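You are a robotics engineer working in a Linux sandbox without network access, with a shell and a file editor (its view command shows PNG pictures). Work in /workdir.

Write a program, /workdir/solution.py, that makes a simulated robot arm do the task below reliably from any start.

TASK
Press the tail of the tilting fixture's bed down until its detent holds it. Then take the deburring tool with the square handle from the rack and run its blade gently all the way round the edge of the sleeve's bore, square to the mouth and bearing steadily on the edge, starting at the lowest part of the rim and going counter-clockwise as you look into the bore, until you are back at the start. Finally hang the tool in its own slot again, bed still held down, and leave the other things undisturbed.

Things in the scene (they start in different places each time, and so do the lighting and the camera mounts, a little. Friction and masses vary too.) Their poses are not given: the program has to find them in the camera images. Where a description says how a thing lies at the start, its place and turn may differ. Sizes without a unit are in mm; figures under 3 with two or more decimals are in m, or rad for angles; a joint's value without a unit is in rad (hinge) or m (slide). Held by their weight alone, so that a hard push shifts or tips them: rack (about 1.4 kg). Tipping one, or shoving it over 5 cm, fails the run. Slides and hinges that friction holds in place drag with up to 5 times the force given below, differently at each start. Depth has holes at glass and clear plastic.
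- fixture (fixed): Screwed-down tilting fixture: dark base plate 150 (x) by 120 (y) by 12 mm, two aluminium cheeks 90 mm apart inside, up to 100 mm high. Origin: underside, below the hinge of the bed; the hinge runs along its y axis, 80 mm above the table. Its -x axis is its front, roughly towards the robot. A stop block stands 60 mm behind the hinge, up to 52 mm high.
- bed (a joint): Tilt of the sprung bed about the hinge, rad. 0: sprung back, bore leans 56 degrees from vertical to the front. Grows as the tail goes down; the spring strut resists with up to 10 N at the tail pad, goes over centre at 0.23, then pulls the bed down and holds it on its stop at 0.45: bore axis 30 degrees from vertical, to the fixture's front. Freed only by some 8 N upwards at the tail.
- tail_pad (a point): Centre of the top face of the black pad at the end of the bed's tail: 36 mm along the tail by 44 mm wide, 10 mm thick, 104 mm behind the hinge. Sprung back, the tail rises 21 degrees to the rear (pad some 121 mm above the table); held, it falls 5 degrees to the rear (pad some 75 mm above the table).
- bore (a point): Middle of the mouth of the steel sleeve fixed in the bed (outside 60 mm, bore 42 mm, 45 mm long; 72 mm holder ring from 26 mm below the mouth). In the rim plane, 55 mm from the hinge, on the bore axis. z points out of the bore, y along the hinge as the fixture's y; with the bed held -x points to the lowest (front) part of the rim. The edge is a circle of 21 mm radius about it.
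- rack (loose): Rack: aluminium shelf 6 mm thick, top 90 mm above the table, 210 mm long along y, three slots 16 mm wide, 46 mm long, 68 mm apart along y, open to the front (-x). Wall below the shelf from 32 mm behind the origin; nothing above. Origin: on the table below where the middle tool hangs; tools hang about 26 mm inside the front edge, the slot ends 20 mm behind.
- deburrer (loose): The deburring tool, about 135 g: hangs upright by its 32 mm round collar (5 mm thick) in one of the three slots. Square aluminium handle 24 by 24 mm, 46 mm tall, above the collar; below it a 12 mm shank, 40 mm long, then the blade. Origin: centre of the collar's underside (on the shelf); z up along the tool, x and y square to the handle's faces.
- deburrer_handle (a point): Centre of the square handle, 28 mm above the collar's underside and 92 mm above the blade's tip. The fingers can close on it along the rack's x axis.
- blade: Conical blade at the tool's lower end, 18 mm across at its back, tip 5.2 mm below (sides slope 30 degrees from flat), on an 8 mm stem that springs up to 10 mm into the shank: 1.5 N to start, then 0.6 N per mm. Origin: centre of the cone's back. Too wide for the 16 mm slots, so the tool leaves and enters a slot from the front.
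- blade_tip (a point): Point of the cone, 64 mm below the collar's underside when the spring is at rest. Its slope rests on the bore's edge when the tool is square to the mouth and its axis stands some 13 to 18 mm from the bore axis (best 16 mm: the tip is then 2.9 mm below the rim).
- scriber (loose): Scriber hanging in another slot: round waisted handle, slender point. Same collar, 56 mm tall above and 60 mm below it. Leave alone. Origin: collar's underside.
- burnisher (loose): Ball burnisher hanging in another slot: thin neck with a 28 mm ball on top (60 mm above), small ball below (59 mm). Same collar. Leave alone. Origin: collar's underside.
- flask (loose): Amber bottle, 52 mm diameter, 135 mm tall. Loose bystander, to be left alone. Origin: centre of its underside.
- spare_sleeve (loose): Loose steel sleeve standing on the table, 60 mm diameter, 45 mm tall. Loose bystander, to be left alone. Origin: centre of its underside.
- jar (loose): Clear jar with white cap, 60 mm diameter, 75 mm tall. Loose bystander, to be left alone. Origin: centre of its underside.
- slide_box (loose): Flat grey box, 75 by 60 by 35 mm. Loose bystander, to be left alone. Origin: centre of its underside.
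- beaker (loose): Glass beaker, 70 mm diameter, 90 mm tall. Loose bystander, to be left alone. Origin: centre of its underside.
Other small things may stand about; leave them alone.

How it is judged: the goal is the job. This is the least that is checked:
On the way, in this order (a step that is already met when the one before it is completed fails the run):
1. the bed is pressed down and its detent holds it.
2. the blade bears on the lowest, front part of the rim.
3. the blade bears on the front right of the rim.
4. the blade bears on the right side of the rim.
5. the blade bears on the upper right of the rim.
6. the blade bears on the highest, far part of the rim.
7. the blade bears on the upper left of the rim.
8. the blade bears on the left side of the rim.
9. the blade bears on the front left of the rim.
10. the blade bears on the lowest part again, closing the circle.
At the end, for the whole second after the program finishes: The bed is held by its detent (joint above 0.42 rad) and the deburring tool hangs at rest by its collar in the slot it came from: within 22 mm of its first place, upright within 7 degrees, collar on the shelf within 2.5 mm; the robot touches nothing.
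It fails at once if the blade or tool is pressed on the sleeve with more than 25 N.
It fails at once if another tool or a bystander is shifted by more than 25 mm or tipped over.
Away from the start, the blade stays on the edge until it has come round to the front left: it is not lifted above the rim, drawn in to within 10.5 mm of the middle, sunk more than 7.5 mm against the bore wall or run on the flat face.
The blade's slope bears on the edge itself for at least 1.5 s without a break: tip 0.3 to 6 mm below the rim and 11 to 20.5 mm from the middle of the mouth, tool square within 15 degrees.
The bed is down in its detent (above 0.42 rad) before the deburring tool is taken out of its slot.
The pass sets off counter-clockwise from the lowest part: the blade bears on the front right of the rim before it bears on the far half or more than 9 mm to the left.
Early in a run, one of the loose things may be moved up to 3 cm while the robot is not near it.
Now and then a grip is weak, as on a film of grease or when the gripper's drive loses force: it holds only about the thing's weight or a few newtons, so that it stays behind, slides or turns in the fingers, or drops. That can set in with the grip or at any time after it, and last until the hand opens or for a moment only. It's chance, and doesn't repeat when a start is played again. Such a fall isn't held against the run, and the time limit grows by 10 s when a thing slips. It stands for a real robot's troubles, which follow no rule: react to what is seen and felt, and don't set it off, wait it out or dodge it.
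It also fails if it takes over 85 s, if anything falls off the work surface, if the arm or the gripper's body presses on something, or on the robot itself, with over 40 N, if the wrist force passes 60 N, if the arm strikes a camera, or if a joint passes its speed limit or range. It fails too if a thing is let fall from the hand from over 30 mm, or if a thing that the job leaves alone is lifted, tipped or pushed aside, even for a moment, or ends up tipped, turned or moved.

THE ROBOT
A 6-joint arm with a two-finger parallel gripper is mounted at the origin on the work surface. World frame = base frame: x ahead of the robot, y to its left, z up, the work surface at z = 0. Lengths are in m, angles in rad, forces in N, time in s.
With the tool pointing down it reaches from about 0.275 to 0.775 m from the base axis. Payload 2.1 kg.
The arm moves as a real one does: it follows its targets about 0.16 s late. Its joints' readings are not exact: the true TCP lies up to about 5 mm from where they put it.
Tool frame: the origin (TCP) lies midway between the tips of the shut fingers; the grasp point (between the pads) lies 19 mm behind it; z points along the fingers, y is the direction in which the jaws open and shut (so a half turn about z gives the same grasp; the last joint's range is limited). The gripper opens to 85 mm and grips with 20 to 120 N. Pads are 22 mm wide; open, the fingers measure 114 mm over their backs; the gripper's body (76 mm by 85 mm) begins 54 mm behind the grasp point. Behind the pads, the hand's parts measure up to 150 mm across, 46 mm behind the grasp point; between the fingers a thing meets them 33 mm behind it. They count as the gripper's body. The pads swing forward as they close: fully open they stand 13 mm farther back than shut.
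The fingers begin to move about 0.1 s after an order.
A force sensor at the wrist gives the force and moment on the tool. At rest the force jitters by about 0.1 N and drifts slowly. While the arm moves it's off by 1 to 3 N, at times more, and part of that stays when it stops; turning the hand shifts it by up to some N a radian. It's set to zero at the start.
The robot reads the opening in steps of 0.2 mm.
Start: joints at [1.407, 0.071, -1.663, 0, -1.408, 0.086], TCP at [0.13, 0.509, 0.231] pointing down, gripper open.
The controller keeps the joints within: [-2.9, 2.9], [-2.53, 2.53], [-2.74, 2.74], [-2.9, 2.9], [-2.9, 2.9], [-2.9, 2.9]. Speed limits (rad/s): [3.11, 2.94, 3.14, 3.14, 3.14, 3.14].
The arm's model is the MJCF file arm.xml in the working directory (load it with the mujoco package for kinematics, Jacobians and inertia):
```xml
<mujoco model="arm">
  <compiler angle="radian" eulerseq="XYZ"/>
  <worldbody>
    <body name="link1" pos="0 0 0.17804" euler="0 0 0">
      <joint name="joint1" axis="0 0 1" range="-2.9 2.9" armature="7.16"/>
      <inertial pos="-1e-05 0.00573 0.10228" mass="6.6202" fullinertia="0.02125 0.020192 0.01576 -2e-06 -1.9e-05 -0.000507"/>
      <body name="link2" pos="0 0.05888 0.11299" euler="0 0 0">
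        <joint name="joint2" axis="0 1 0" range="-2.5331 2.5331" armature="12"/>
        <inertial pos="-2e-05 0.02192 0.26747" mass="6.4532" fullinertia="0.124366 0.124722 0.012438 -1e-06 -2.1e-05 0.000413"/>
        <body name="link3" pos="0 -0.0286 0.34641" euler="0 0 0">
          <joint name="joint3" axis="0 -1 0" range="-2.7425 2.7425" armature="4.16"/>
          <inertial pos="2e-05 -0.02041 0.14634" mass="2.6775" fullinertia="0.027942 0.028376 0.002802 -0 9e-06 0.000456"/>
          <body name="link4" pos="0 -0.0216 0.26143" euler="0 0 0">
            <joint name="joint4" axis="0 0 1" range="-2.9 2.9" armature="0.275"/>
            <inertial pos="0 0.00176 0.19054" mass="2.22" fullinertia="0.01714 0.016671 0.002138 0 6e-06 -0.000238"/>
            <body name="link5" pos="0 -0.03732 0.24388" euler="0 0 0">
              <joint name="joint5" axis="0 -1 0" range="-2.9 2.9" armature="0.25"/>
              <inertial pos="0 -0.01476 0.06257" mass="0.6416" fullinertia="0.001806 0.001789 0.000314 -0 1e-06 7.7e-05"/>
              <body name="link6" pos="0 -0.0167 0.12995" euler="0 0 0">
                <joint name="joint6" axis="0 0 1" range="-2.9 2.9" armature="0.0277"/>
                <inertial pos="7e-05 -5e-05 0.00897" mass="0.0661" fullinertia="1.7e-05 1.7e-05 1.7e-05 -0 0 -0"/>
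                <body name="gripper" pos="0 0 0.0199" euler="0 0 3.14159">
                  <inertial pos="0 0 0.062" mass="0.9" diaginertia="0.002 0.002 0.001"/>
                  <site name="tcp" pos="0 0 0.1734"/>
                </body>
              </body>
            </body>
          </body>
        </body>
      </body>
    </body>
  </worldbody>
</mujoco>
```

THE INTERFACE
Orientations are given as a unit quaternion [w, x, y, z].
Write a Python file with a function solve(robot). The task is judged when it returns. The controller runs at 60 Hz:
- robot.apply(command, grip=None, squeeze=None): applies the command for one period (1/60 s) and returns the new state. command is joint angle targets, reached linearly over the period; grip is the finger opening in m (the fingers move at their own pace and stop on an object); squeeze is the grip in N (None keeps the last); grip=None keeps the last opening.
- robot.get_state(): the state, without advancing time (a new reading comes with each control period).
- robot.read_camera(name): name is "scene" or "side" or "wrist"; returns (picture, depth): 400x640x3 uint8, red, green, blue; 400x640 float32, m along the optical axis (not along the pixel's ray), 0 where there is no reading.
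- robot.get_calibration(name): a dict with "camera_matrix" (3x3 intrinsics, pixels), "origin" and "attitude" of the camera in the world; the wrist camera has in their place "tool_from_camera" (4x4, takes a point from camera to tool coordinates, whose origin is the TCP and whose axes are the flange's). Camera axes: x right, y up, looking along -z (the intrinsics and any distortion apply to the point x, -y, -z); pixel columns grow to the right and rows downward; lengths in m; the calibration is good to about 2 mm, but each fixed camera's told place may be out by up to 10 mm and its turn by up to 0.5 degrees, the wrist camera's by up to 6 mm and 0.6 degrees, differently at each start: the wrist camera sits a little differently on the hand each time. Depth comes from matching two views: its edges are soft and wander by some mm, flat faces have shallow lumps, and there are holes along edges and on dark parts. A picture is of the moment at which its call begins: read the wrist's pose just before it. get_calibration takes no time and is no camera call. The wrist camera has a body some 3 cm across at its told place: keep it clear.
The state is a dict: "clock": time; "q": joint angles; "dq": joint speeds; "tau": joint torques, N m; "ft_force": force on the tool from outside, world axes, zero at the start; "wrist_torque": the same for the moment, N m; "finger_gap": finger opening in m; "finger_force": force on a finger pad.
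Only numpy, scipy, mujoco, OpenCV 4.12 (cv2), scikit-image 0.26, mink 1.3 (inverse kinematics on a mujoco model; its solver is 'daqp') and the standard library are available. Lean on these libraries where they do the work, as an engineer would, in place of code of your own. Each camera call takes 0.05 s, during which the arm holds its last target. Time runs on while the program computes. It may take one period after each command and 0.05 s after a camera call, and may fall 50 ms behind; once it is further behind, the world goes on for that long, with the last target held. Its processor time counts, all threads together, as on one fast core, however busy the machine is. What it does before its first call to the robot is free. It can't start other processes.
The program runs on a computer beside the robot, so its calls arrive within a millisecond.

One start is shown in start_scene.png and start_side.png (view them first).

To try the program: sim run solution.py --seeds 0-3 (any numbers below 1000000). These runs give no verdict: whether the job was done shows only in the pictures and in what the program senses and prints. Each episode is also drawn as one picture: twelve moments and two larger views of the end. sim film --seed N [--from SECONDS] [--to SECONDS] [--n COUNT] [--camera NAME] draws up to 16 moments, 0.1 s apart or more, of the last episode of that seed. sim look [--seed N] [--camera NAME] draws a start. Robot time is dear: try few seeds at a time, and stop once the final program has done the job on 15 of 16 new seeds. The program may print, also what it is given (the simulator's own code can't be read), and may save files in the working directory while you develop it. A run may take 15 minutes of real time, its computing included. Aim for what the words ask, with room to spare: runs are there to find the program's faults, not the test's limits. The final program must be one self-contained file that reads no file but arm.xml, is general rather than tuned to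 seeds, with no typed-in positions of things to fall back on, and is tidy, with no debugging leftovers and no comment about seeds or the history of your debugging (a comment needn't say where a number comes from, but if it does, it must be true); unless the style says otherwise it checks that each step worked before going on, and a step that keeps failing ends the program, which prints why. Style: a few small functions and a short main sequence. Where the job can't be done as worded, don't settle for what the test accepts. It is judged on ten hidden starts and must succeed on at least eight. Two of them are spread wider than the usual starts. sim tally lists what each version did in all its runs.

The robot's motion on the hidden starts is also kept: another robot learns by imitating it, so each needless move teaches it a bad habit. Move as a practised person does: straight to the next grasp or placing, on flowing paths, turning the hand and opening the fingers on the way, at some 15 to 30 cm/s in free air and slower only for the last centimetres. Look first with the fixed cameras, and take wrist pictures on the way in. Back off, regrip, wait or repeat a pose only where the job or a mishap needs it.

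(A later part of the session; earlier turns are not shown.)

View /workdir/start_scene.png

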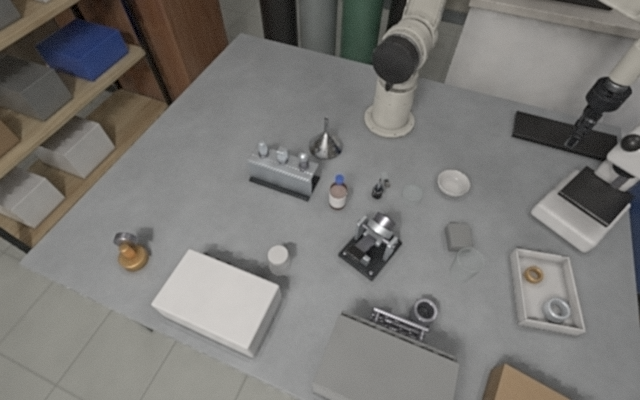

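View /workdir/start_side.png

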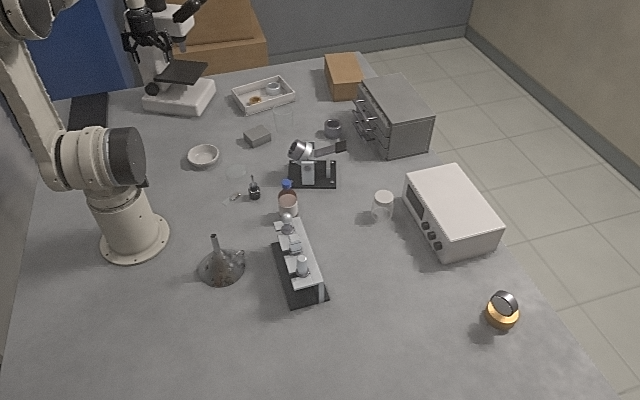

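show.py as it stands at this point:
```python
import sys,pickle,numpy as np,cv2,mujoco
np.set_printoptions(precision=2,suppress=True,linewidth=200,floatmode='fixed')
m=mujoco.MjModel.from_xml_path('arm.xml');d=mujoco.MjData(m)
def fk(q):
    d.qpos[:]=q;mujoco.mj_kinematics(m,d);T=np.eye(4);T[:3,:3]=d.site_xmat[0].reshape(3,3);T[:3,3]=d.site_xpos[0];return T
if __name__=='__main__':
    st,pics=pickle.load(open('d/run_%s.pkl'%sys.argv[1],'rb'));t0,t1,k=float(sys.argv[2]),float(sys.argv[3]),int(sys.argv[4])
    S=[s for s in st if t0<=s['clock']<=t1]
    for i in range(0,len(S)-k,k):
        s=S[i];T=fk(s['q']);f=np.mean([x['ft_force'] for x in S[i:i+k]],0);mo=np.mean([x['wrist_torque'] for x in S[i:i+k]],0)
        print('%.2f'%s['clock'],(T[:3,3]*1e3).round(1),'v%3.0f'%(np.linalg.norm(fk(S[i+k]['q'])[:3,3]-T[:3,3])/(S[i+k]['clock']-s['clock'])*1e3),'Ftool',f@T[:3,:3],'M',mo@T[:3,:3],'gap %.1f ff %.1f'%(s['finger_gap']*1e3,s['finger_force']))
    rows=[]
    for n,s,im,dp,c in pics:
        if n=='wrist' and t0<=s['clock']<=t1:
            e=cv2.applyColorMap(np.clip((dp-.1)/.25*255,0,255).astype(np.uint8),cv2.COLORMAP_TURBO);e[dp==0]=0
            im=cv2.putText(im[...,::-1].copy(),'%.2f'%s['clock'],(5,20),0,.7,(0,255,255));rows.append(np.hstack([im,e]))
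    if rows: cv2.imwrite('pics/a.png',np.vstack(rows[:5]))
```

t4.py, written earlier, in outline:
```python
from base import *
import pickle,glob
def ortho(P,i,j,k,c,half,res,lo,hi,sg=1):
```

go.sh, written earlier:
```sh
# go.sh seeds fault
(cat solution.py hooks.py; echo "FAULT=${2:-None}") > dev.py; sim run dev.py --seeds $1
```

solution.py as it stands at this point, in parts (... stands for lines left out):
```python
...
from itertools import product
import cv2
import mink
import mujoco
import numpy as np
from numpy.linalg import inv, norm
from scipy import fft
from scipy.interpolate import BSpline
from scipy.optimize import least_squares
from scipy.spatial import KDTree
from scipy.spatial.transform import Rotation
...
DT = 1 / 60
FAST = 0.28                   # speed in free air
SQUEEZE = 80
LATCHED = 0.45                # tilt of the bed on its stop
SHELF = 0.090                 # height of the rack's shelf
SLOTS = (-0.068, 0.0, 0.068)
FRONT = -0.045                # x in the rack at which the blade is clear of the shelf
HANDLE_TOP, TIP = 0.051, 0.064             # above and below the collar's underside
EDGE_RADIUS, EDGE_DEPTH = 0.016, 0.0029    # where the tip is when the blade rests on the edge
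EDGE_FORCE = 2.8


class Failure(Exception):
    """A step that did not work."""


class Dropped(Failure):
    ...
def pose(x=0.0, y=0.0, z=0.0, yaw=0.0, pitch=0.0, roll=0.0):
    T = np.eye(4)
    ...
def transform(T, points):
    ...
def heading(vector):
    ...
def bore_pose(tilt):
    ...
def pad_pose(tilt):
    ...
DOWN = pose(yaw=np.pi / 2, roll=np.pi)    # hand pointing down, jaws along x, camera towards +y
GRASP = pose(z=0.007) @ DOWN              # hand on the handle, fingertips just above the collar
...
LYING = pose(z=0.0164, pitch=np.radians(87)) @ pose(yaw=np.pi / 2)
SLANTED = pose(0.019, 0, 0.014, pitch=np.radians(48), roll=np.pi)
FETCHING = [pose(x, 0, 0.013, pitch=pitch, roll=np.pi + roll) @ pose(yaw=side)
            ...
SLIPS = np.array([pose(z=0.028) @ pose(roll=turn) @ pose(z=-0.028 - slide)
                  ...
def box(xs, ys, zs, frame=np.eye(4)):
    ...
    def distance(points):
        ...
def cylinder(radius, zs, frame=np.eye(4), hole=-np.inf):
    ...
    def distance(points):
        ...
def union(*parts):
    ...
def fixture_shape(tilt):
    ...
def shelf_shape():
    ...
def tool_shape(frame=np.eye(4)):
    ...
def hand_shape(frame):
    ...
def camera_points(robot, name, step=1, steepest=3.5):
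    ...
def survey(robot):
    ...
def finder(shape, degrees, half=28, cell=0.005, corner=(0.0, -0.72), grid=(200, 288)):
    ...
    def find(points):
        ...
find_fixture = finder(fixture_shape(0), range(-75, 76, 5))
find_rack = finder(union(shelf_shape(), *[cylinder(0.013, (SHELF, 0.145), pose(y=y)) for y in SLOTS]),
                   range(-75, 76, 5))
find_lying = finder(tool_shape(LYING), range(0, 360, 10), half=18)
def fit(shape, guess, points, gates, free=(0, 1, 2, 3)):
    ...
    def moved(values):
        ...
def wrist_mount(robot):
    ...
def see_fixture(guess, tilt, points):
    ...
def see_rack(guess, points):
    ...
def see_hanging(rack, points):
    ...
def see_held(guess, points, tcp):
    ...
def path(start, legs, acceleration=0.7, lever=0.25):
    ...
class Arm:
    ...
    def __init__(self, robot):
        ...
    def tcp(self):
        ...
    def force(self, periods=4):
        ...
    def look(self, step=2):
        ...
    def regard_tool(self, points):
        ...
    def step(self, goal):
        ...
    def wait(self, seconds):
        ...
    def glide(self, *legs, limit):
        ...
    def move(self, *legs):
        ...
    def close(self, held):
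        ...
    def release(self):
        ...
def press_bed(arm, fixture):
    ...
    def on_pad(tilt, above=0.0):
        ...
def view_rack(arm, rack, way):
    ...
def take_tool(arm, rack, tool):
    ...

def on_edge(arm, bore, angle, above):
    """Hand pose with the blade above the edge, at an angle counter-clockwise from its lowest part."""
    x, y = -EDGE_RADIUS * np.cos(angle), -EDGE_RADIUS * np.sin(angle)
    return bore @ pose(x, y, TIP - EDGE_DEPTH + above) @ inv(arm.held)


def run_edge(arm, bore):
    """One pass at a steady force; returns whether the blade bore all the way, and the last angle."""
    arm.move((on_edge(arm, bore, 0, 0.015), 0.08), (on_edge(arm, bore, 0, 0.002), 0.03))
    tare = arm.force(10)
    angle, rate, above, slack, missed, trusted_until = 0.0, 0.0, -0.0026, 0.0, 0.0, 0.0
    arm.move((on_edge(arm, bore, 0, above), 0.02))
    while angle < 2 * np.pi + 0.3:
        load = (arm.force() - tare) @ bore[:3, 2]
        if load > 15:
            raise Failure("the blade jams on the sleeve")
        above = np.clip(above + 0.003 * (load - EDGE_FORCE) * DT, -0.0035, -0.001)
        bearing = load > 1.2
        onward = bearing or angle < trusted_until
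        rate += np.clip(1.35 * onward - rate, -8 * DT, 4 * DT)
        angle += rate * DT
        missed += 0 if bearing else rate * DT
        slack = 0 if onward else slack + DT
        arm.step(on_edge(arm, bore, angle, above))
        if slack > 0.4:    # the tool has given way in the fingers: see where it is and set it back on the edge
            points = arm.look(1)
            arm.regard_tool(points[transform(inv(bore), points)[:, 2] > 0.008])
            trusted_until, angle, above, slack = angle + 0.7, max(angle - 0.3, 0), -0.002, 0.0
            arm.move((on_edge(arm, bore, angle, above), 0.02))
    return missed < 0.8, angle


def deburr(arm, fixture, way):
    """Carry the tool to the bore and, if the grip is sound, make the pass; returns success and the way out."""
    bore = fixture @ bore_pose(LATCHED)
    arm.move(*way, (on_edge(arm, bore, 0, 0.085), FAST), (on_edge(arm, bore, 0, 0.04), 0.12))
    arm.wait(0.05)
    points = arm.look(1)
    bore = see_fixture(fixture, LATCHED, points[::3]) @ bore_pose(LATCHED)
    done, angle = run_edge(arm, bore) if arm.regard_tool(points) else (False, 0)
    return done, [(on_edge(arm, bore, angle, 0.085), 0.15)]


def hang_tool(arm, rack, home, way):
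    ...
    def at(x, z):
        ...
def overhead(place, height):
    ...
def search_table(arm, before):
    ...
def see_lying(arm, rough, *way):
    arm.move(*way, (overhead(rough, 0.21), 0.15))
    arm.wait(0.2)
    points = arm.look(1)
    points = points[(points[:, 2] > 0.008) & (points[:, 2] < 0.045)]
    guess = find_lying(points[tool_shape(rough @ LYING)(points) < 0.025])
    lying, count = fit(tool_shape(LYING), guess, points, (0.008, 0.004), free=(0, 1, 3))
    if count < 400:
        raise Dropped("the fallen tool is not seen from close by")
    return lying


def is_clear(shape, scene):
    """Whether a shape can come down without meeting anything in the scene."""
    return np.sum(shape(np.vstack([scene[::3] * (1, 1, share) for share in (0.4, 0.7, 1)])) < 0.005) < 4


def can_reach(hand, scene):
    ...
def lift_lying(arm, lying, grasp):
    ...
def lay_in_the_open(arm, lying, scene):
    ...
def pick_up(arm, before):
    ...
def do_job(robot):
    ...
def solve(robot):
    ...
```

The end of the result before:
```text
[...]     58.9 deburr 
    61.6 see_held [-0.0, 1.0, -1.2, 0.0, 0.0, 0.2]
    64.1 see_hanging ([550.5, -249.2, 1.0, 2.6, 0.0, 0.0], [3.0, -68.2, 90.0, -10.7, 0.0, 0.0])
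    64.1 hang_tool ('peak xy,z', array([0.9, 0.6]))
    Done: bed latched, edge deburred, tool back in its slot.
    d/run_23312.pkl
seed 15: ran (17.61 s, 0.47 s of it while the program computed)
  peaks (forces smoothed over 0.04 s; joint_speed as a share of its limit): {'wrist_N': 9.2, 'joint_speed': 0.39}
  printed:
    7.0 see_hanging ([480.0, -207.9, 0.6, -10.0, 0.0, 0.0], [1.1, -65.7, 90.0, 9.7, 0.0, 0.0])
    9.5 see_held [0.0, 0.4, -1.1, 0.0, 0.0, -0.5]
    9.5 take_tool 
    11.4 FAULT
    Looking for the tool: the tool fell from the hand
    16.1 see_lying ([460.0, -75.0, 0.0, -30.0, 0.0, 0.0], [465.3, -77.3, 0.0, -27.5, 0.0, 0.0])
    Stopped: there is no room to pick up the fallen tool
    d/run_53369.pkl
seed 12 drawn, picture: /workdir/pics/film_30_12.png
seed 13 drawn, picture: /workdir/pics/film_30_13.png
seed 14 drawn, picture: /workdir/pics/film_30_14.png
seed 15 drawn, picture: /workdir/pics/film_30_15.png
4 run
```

```bash
cd /workdir; cat > t10.py <<'E'
from solution import *
from show import fk
import pickle
from t4 import ortho
def xyz(T): return np.round([*T[:3,3]*1000,*Rotation.from_matrix(T[:3,:3]).as_euler('ZYX',degrees=True)],1)
class Rb:
    def __init__(s,p): s.p={x[0]:x for x in p}
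    def get_calibration(s,n): return s.p[n][4]
    def read_camera(s,n): return s.p[n][2:4]
    def get_state(s): return s.p['wrist'][1]
ims=[]
for f,t,L in [('23312',17.3,(470,-165,-120)),('23312',32.7,(396.5,-238,99)),('53369',16.1,(460,-75,-30)),('4820',16.9,(530,-130,80))]:
    st,pics=pickle.load(open('d/run_%s.pkl'%f,'rb'));C=wrist_mount(Rb(pics[:3]));rb=Rb([p for p in pics if p[1]['clock']<t+.1])
    P=transform(fk(rb.get_state()['q'])@C,camera_points(rb,'wrist'));L=pose(L[0]/1e3,L[1]/1e3,0,np.radians(L[2]))
    points=P[(P[:,2]>.008)&(P[:,2]<.045)];g=find_lying(points[tool_shape(L@LYING)(points)<.025])
    for h in (g,g@pose(.05,yaw=np.pi)):
        T,n=fit(tool_shape(LYING),h,points,(.008,.004),(0,1,3));T2,n2=fit(tool_shape(LYING),h,points,(.008,.004),(0,1,2,3,4));print(f,xyz(h),xyz(T),n,xyz(T2),n2)
    ims.append(np.hstack([rb.p['wrist'][2][...,::-1],ortho(transform(inv(L),P),0,1,2,(0,0),.12,.0006,0,.06)]))
cv2.imwrite('pics/a.png',np.vstack(ims))
E
python t10.py
```

View /workdir/pics/a.png

View /workdir/pics/film_30_12.png

```text
23312 [ 455.00 -210.00    0.00   60.00    0.00    0.00] [ 460.40 -207.90    0.00   70.30    0.00    0.00] 677 [ 454.50 -205.50   -3.90   61.40   -4.10    0.10] 1463
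23312 [ 480.00 -166.70    0.00 -120.00    0.00    0.00] [ 480.10 -164.90    0.00 -115.90    0.00    0.00] 772 [ 477.40 -164.00    1.00 -119.60    7.90   -0.10] 2290
23312 [ 395.00 -195.00    0.00  -90.00    0.00    0.00] [ 393.50 -193.70    0.00  -94.40    0.00    0.00] 768 [ 392.50 -192.60    0.90  -91.10    7.50   -0.00] 2124
23312 [ 395.00 -245.00    0.00   90.00    0.00    0.00] [ 389.60 -240.20    0.00   85.90    0.00    0.00] 696 [ 391.90 -241.20   -3.40   89.40   -2.90   -0.00] 1448
53369 [465.00 -75.00   0.00 -30.00   0.00   0.00] [465.30 -77.30   0.00 -27.50   0.00   0.00] 1568 [465.90 -77.40  -0.10 -30.50  -3.70  -0.00] 1868
53369 [ 508.30 -100.00    0.00  150.00    0.00    0.00] [503.70 -98.40   0.00 151.30   0.00   0.00] 1064 [503.10 -98.20   0.40 151.70  -1.10   0.00] 1092
4820 [ 540.00 -135.00    0.00   90.00    0.00    0.00] [ 537.60 -131.60    0.00   86.20    0.00    0.00] 1466 [ 537.60 -129.70    2.00   86.50   -4.00   -0.00] 2038
4820 [540.00 -85.00   0.00 -90.00   0.00   0.00] [539.50 -87.10   0.00 -92.20   0.00   0.00] 820 [540.90 -83.20   6.90 -94.10   8.00   0.10] 1296
```

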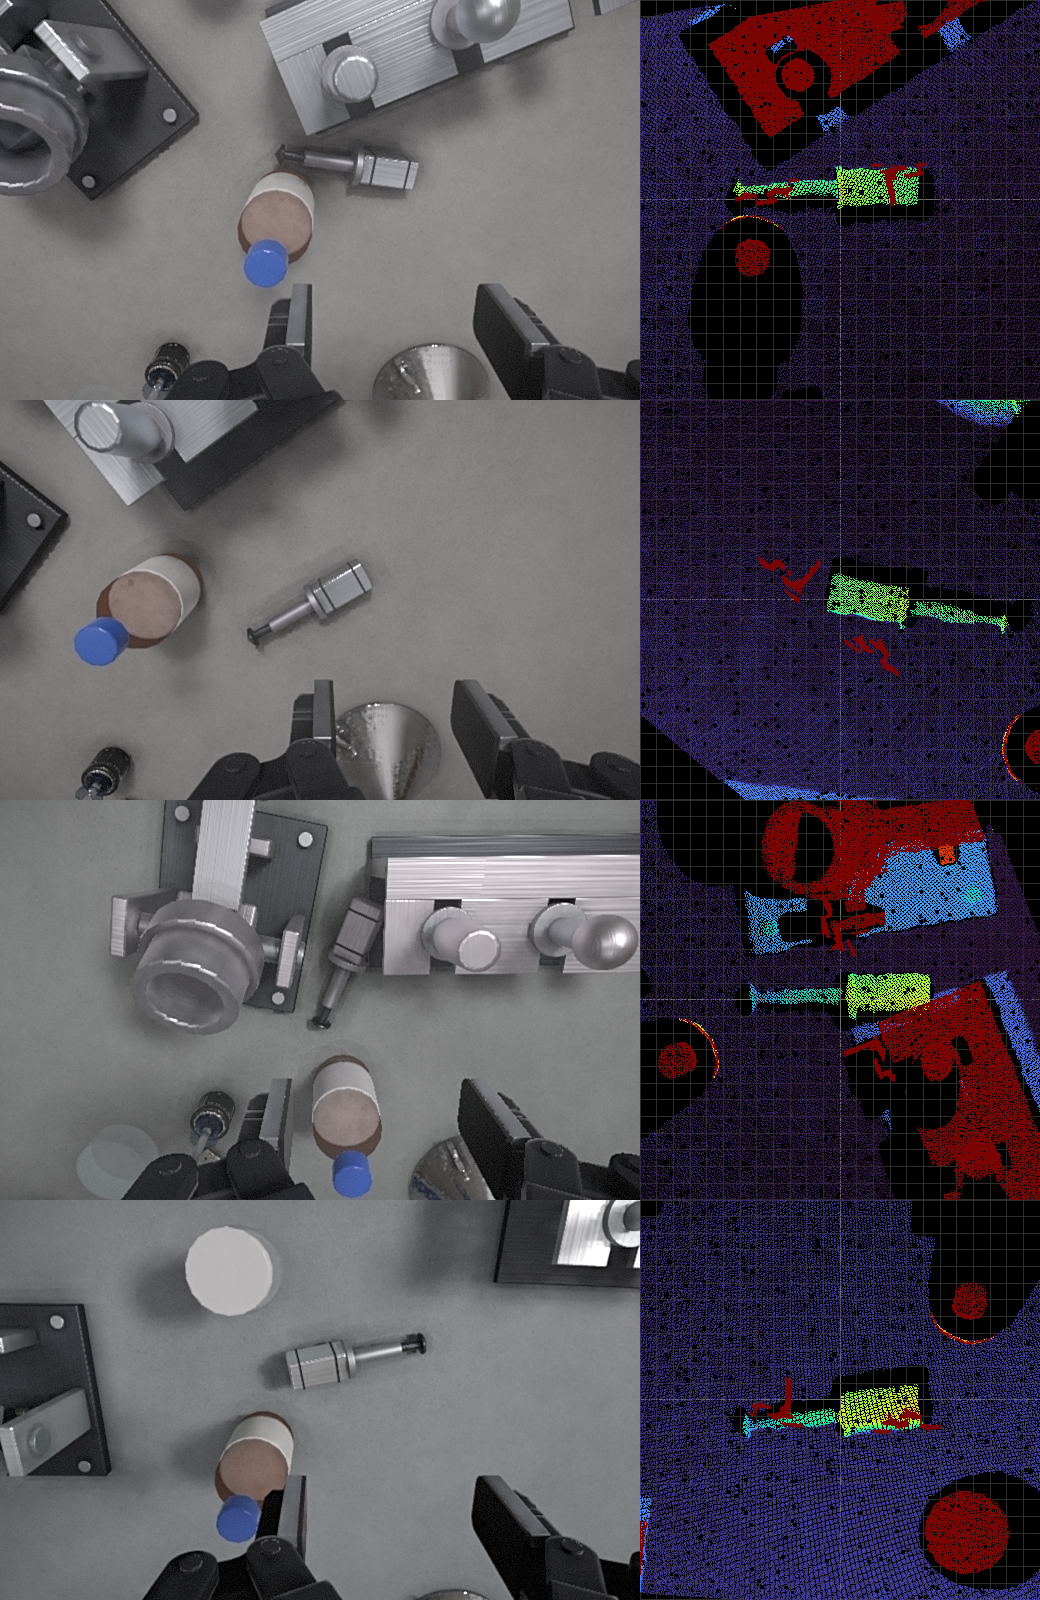

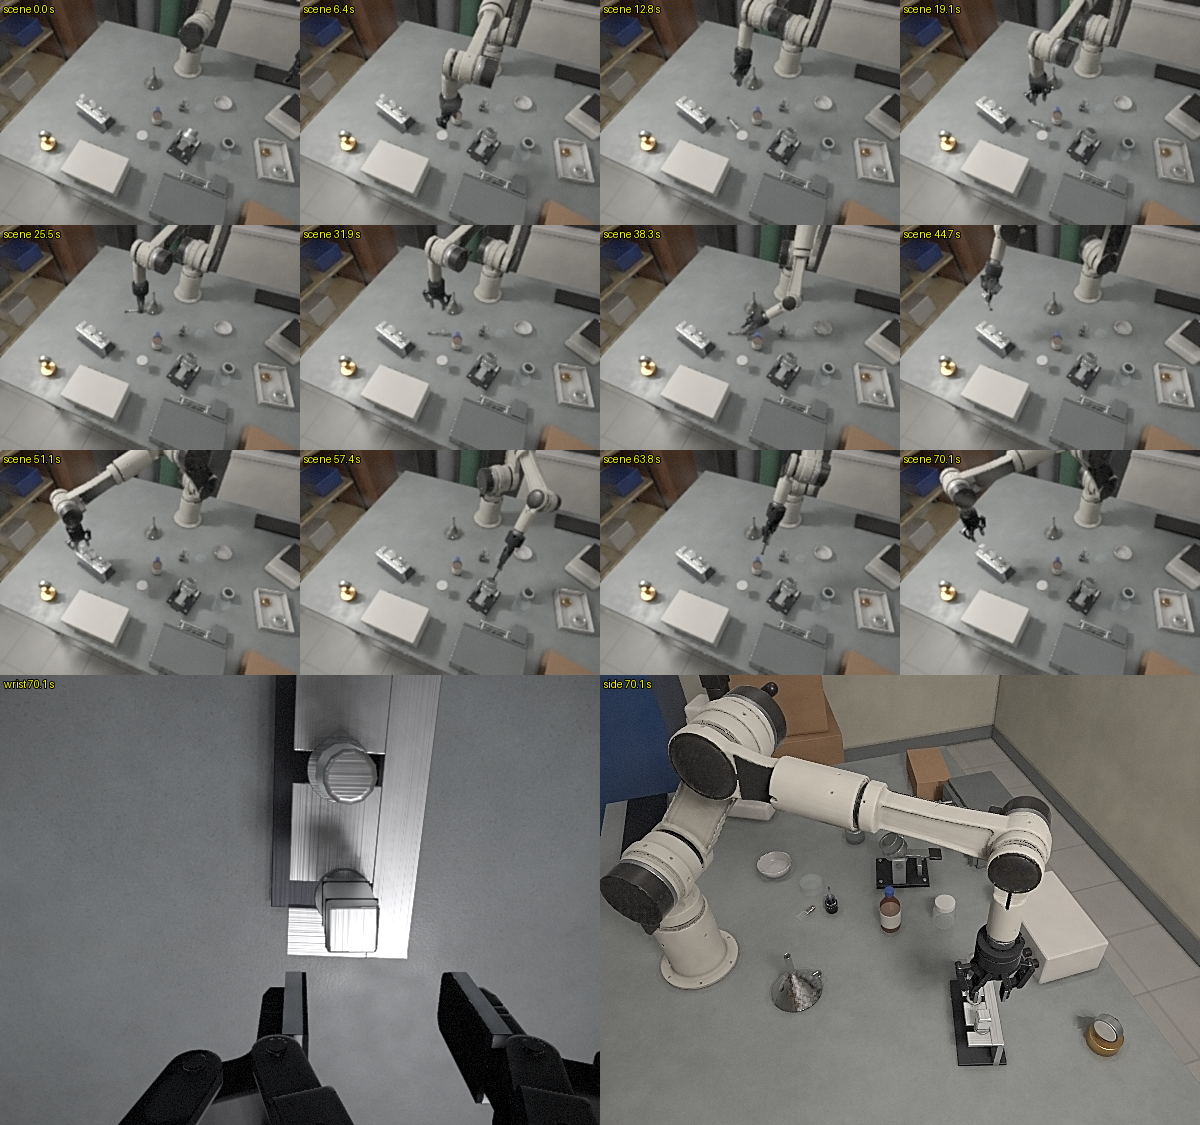

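```bash
cd /workdir; python - <<'E'
s=open('solution.py').read()
old=s[s.index("    lying, count = fit(tool_shape(LYING), guess"):s.index("def is_clear")]
s=s.replace(old,'''    lying, count = max((fit(tool_shape(LYING), either_way, points, (0.008, 0.004), free=range(5))
                        for either_way in (guess, guess @ pose(0.05, yaw=np.pi))), key=lambda result: result[1])
    if count < 800:
        raise Dropped("the fallen tool is not seen from close by")
    collar = lying @ LYING
    return pose(*collar[:2, 3], yaw=heading(lying[:, 0]))


''')
old=s[s.index("def run_edge"):s.index("def deburr")]
s=s.replace(old,'''def set_on_edge(arm, bore):
    """Lower the blade on to the lowest part of the edge; returns a gauge of its load, and its height."""
    def load():
        return (arm.force() - tare) @ bore[:3, 2]

    arm.move((on_edge(arm, bore, 0, 0.015), 0.08), (on_edge(arm, bore, 0, 0.002), 0.03))
    tare, above = arm.force(10), -0.0018
    arm.move((on_edge(arm, bore, 0, above), 0.02))
    while load() < EDGE_FORCE - 0.5 and above > -0.006:
        above += EDGE_GAIN * (load() - EDGE_FORCE) * DT
        arm.step(on_edge(arm, bore, 0, above))
    return load, above


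def run_edge(arm, bore):
    """One pass at a steady force; returns whether the blade bore all the way, and the last angle."""
    load, seat = set_on_edge(arm, bore)
    angle, rate, above, slack, missed, trusted_until = 0.0, 0.0, seat, 0.0, 0.0, 0.0
    while angle < 2 * np.pi + 0.3:
        if load() > 15:
            raise Failure("the blade jams on the sleeve")
        # The height is bounded so that a yielding grip or a drifting sensor cannot lead the blade off the edge.
        above = np.clip(above + EDGE_GAIN * (load() - EDGE_FORCE) * DT, seat - 0.001, seat + 0.0015)
        bearing = load() > 1.2
        onward = bearing or angle < trusted_until
        rate += np.clip(EDGE_RATE * onward - rate, -8 * DT, 4 * DT)
        angle += rate * DT
        missed += 0 if bearing else rate * DT
        slack = 0 if onward else slack + DT
        arm.step(on_edge(arm, bore, angle, above))
        if slack > 0.4:    # the tool has given way in the fingers: see where it is and set it back on the edge
            points = arm.look(1)
            arm.regard_tool(points[transform(inv(bore), points)[:, 2] > 0.008])
            trusted_until, angle, slack = angle + 0.7, max(angle - 0.3, 0), 0.0
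            above = seat = -0.0025
            arm.move((on_edge(arm, bore, angle, above), 0.02))
    return missed < 0.8, angle


''')
s=s.replace("EDGE_FORCE = 2.8\n","EDGE_FORCE, EDGE_GAIN, EDGE_RATE = 2.8, 0.003, 1.35    # N, m/s per N, rad/s round the bore\n")
open('solution.py','w').write(s)
E
bash go.sh 16-16 "('take_tool',0,99,0.0245)"; bash go.sh 17-17 "('run_edge',2.2,99,0.0236)"; python show.py $(ls -t d | head -1 | tr -dc 0-9) 14 24 12
```

```text
seed 16: ran (27.52 s, 0.5 s of it while the program computed)
  peaks (forces smoothed over 0.04 s; joint_speed as a share of its limit): {'wrist_N': 9.5, 'joint_speed': 0.4}
  printed:
    7.5 see_hanging ([511.5, -264.3, 0.2, 7.0, 0.0, 0.0], [-4.0, -67.4, 90.0, 3.6, 0.0, 0.0])
    7.6 FAULT
    10.0 see_held [-0.0, 0.7, -0.2, 0.0, 0.0, -0.3]
    10.0 take_tool 
    13.9 see_held [-0.0, 0.5, -0.1, 0.0, 0.0, -0.5]
    20.2 run_edge ((True, np.float64(6.600833333333324)), [2.3, 3.1, 2.8, 3.1, 2.6, 2.8, 2.7, 2.7, 2.6, 2.6, 2.8, 2.7, 2.6, 2.6, 2.6])
    20.2 deburr 
    23.8 see_held [-0.0, 0.5, -0.0, 0.0, 0.0, -0.6]
    26.1 see_hanging ([509.9, -263.3, 0.5, 7.2, 0.0, 0.0], [-5.8, -68.9, 90.0, 6.1, 0.0, 0.0])
    26.1 hang_tool ('peak xy,z', array([0.8, 0.6]))
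    Done: bed latched, edge deburred, tool back in its slot.
    d/run_1938.pkl
seed 16 drawn, picture: /workdir/pics/film_31_16.png
1 run
seed 17: ran (24.55 s, 0.47 s of it while the program computed)
  peaks (forces smoothed over 0.04 s; joint_speed as a share of its limit): {'wrist_N': 9.54, 'joint_speed': 0.36}
  printed:
    7.0 see_hanging ([477.5, -253.5, 0.6, -1.1, 0.0, 0.0], [-1.4, 67.1, 90.0, 2.7, 0.0, 0.0])
    9.3 see_held [0.0, 1.4, -0.9, 0.0, 0.0, -0.3]
    9.3 take_tool 
    12.0 see_held [0.0, 1.5, -0.6, 0.0, 0.0, -0.2]
    14.2 FAULT
    18.5 run_edge ((True, np.float64(6.600833333333324)), [1.4, 2.6, 2.9, 2.6, 2.6, 2.7, 2.8, 2.8, 2.7, 2.8, 2.7, 2.5, 2.3, 2.5, 2.4, 2.4])
    18.5 deburr 
    20.8 see_held [0.0, 1.5, -0.6, 0.0, 0.0, -0.2]
    23.1 see_hanging ([476.6, -252.8, 1.1, -0.4, 0.0, 0.0], [0.2, 67.7, 90.0, 3.9, 0.0, 0.0])
    23.1 hang_tool ('peak xy,z', array([0.8, 0.6]))
    Done: bed latched, edge deburred, tool back in its slot.
    d/run_96472.pkl
seed 17 drawn, picture: /workdir/pics/film_32_17.png
1 run
14.00 [407.60   5.10 177.80] v 23 Ftool [ 1.45  0.36 -1.86] M [ 0.19  0.33 -0.00] gap 23.2 ff 78.7
14.20 [409.00   1.20 179.80] v 21 Ftool [ 1.76 -0.06 -1.61] M [ 0.28  0.39 -0.00] gap 23.2 ff 78.7
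14.40 [411.20  -2.20 181.10] v 21 Ftool [ 1.90 -0.51 -1.55] M [0.39 0.43 0.00] gap 23.2 ff 78.7
14.60 [414.00  -4.80 182.90] v 21 Ftool [ 1.95 -1.03 -1.65] M [ 0.52  0.44 -0.00] gap 23.7 ff 27.3
14.80 [417.50  -6.40 184.90] v 21 Ftool [ 1.80 -1.67 -1.65] M [ 0.64  0.42 -0.00] gap 23.7 ff 27.4
15.00 [421.10  -6.90 187.00] v 21 Ftool [ 1.50 -1.83 -1.78] M [0.76 0.37 0.00] gap 23.7 ff 27.4
15.20 [424.80  -6.20 189.10] v 21 Ftool [ 1.20 -2.42 -1.85] M [0.86 0.30 0.00] gap 23.7 ff 27.4
15.40 [428.10  -4.60 191.00] v 22 Ftool [ 0.75 -2.56 -1.83] M [0.91 0.18 0.00] gap 23.7 ff 27.3
15.60 [431.10  -1.80 192.70] v 22 Ftool [ 0.24 -2.64 -1.81] M [0.95 0.06 0.01] gap 23.7 ff 27.3
15.80 [433.30   1.80 193.90] v 22 Ftool [-0.26 -2.58 -1.77] M [ 0.94 -0.08  0.01] gap 23.7 ff 27.3
16.00 [434.60   5.80 194.50] v 22 Ftool [-0.87 -2.60 -1.87] M [ 0.93 -0.19  0.00] gap 23.7 ff 27.4
16.20 [435.20  10.20 194.80] v 21 Ftool [-1.19 -2.29 -1.82] M [ 0.88 -0.30 -0.00] gap 23.7 ff 27.4
16.40 [434.80  14.50 194.60] v 23 Ftool [-1.30 -1.61 -1.78] M [ 0.73 -0.33  0.00] gap 23.7 ff 27.4
16.60 [432.70  18.20 193.00] v 21 Ftool [-1.58 -1.25 -1.71] M [ 0.65 -0.40 -0.00] gap 23.7 ff 27.4
16.80 [430.30  21.40 191.60] v 22 Ftool [-1.50 -0.77 -1.58] M [ 0.54 -0.41 -0.00] gap 23.7 ff 27.3
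17.00 [427.10  23.60 189.70] v 22 Ftool [-1.43 -0.51 -1.53] M [ 0.43 -0.39  0.00] gap 23.7 ff 27.3
17.20 [423.60  24.80 187.60] v 21 Ftool [-1.33 -0.03 -1.35] M [ 0.33 -0.36 -0.00] gap 23.7 ff 27.3
17.40 [419.90  24.90 185.30] v 21 Ftool [-0.96  0.31 -1.41] M [ 0.23 -0.31 -0.01] gap 23.7 ff 27.3
17.60 [416.50  23.80 183.20] v 21 Ftool [-0.64  0.58 -1.58] M [ 0.16 -0.25 -0.01] gap 23.7 ff 27.3
17.80 [413.30  21.90 181.40] v 22 Ftool [-0.30  0.81 -1.46] M [ 0.11 -0.15 -0.00] gap 23.7 ff 27.3
18.00 [410.60  18.70 179.90] v 22 Ftool [ 0.01  1.12 -1.29] M [ 0.09 -0.04 -0.01] gap 23.7 ff 27.3
18.20 [408.70  14.90 178.90] v 22 Ftool [ 0.48  1.02 -1.45] M [ 0.07  0.07 -0.00] gap 23.7 ff 27.3
18.40 [407.80  10.70 178.30] v 22 Ftool [ 1.00  1.09 -1.84] M [ 0.05  0.21 -0.00] gap 23.7 ff 27.3
18.60 [407.40   6.40 178.10] v 47 Ftool [ 0.76  0.63 -0.43] M [ 0.13  0.16 -0.01] gap 23.7 ff 27.3
18.80 [401.50   4.70 185.20] v153 Ftool [ 0.32 -1.11  1.65] M [ 0.49  0.02 -0.01] gap 23.7 ff 26.9
19.00 [390.00   0.70 213.40] v183 Ftool [ 0.54 -0.98  1.30] M [ 0.47  0.03 -0.01] gap 23.7 ff 26.9
19.20 [383.60 -20.60 242.50] v201 Ftool [ 0.53 -0.90  0.47] M [ 0.38  0.01 -0.01] gap 23.7 ff 26.9
19.40 [387.90 -57.50 258.10] v224 Ftool [ 0.15 -0.60  0.86] M [ 0.28 -0.00 -0.01] gap 23.7 ff 26.9
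19.60 [ 400.40 -100.30  263.10] v221 Ftool [ 0.28 -0.08  1.18] M [ 0.15 -0.02 -0.01] gap 23.7 ff 26.9
19.80 [ 414.80 -142.10  260.90] v187 Ftool [-0.31 -0.14  1.64] M [ 0.03 -0.06 -0.01] gap 23.7 ff 26.9
20.00 [ 426.20 -174.80  246.90] v125 Ftool [-0.49 -0.01  1.39] M [-0.03 -0.07 -0.01] gap 23.7 ff 26.9
20.20 [ 430.00 -185.00  224.40] v169 Ftool [-0.01  0.41  0.71] M [-0.02 -0.02 -0.00] gap 23.7 ff 26.9
20.40 [ 430.10 -185.30  190.70] v159 Ftool [-0.23  0.01  1.21] M [-0.01 -0.02  0.00] gap 23.7 ff 26.9
20.60 [ 430.00 -185.30  158.80] v121 Ftool [ 0.03 -0.04  1.45] M [-0.02 -0.02 -0.00] gap 23.7 ff 26.9
20.80 [ 429.70 -185.50  134.50] v 22 Ftool [ 0.04 -0.13  1.09] M [-0.01 -0.02 -0.01] gap 23.7 ff 26.9
21.11 [ 430.90 -186.30  127.80] v 62 Ftool [-0.25 -0.53  1.18] M [ 0.01 -0.01  0.00] gap 23.7 ff 26.9
21.31 [ 440.70 -186.50  120.30] v 72 Ftool [ 0.06 -0.43  1.24] M [-0.02 -0.01  0.00] gap 23.7 ff 26.9
21.51 [ 454.50 -186.30  116.10] v 65 Ftool [ 0.10 -0.13  1.23] M [-0.03 -0.02 -0.00] gap 23.7 ff 26.9
21.71 [ 467.10 -186.50  112.70] v 51 Ftool [ 0.20 -0.30  1.28] M [-0.03 -0.02  0.00] gap 23.7 ff 26.9
21.91 [ 474.00 -186.40  105.10] v 28 Ftool [ 0.13 -0.17  1.46] M [-0.03 -0.02 -0.00] gap 23.7 ff 26.9
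22.11 [ 475.70 -186.50   99.80] v  2 Ftool [ 0.17 -0.23  0.46] M [-0.02 -0.02 -0.00] gap 23.7 ff 26.9
22.31 [ 476.10 -186.60   99.70] v  2 Ftool [ 0.19 -0.19 -0.28] M [-0.02 -0.02 -0.00] gap 39.5 ff 0.0
22.51 [ 475.70 -186.40   99.90] v 85 Ftool [ 0.10 -0.12  0.57] M [-0.01 -0.01 -0.00] gap 45.1 ff 0.0
22.71 [ 475.10 -186.20  116.80] v170 Ftool [ 0.28 -0.25  0.20] M [-0.01 -0.01 -0.00] gap 45.1 ff 0.0
22.91 [ 476.20 -186.40  150.80] v162 Ftool [ 0.35 -0.29 -0.26] M [-0.01 -0.01 -0.00] gap 45.1 ff 0.0
```

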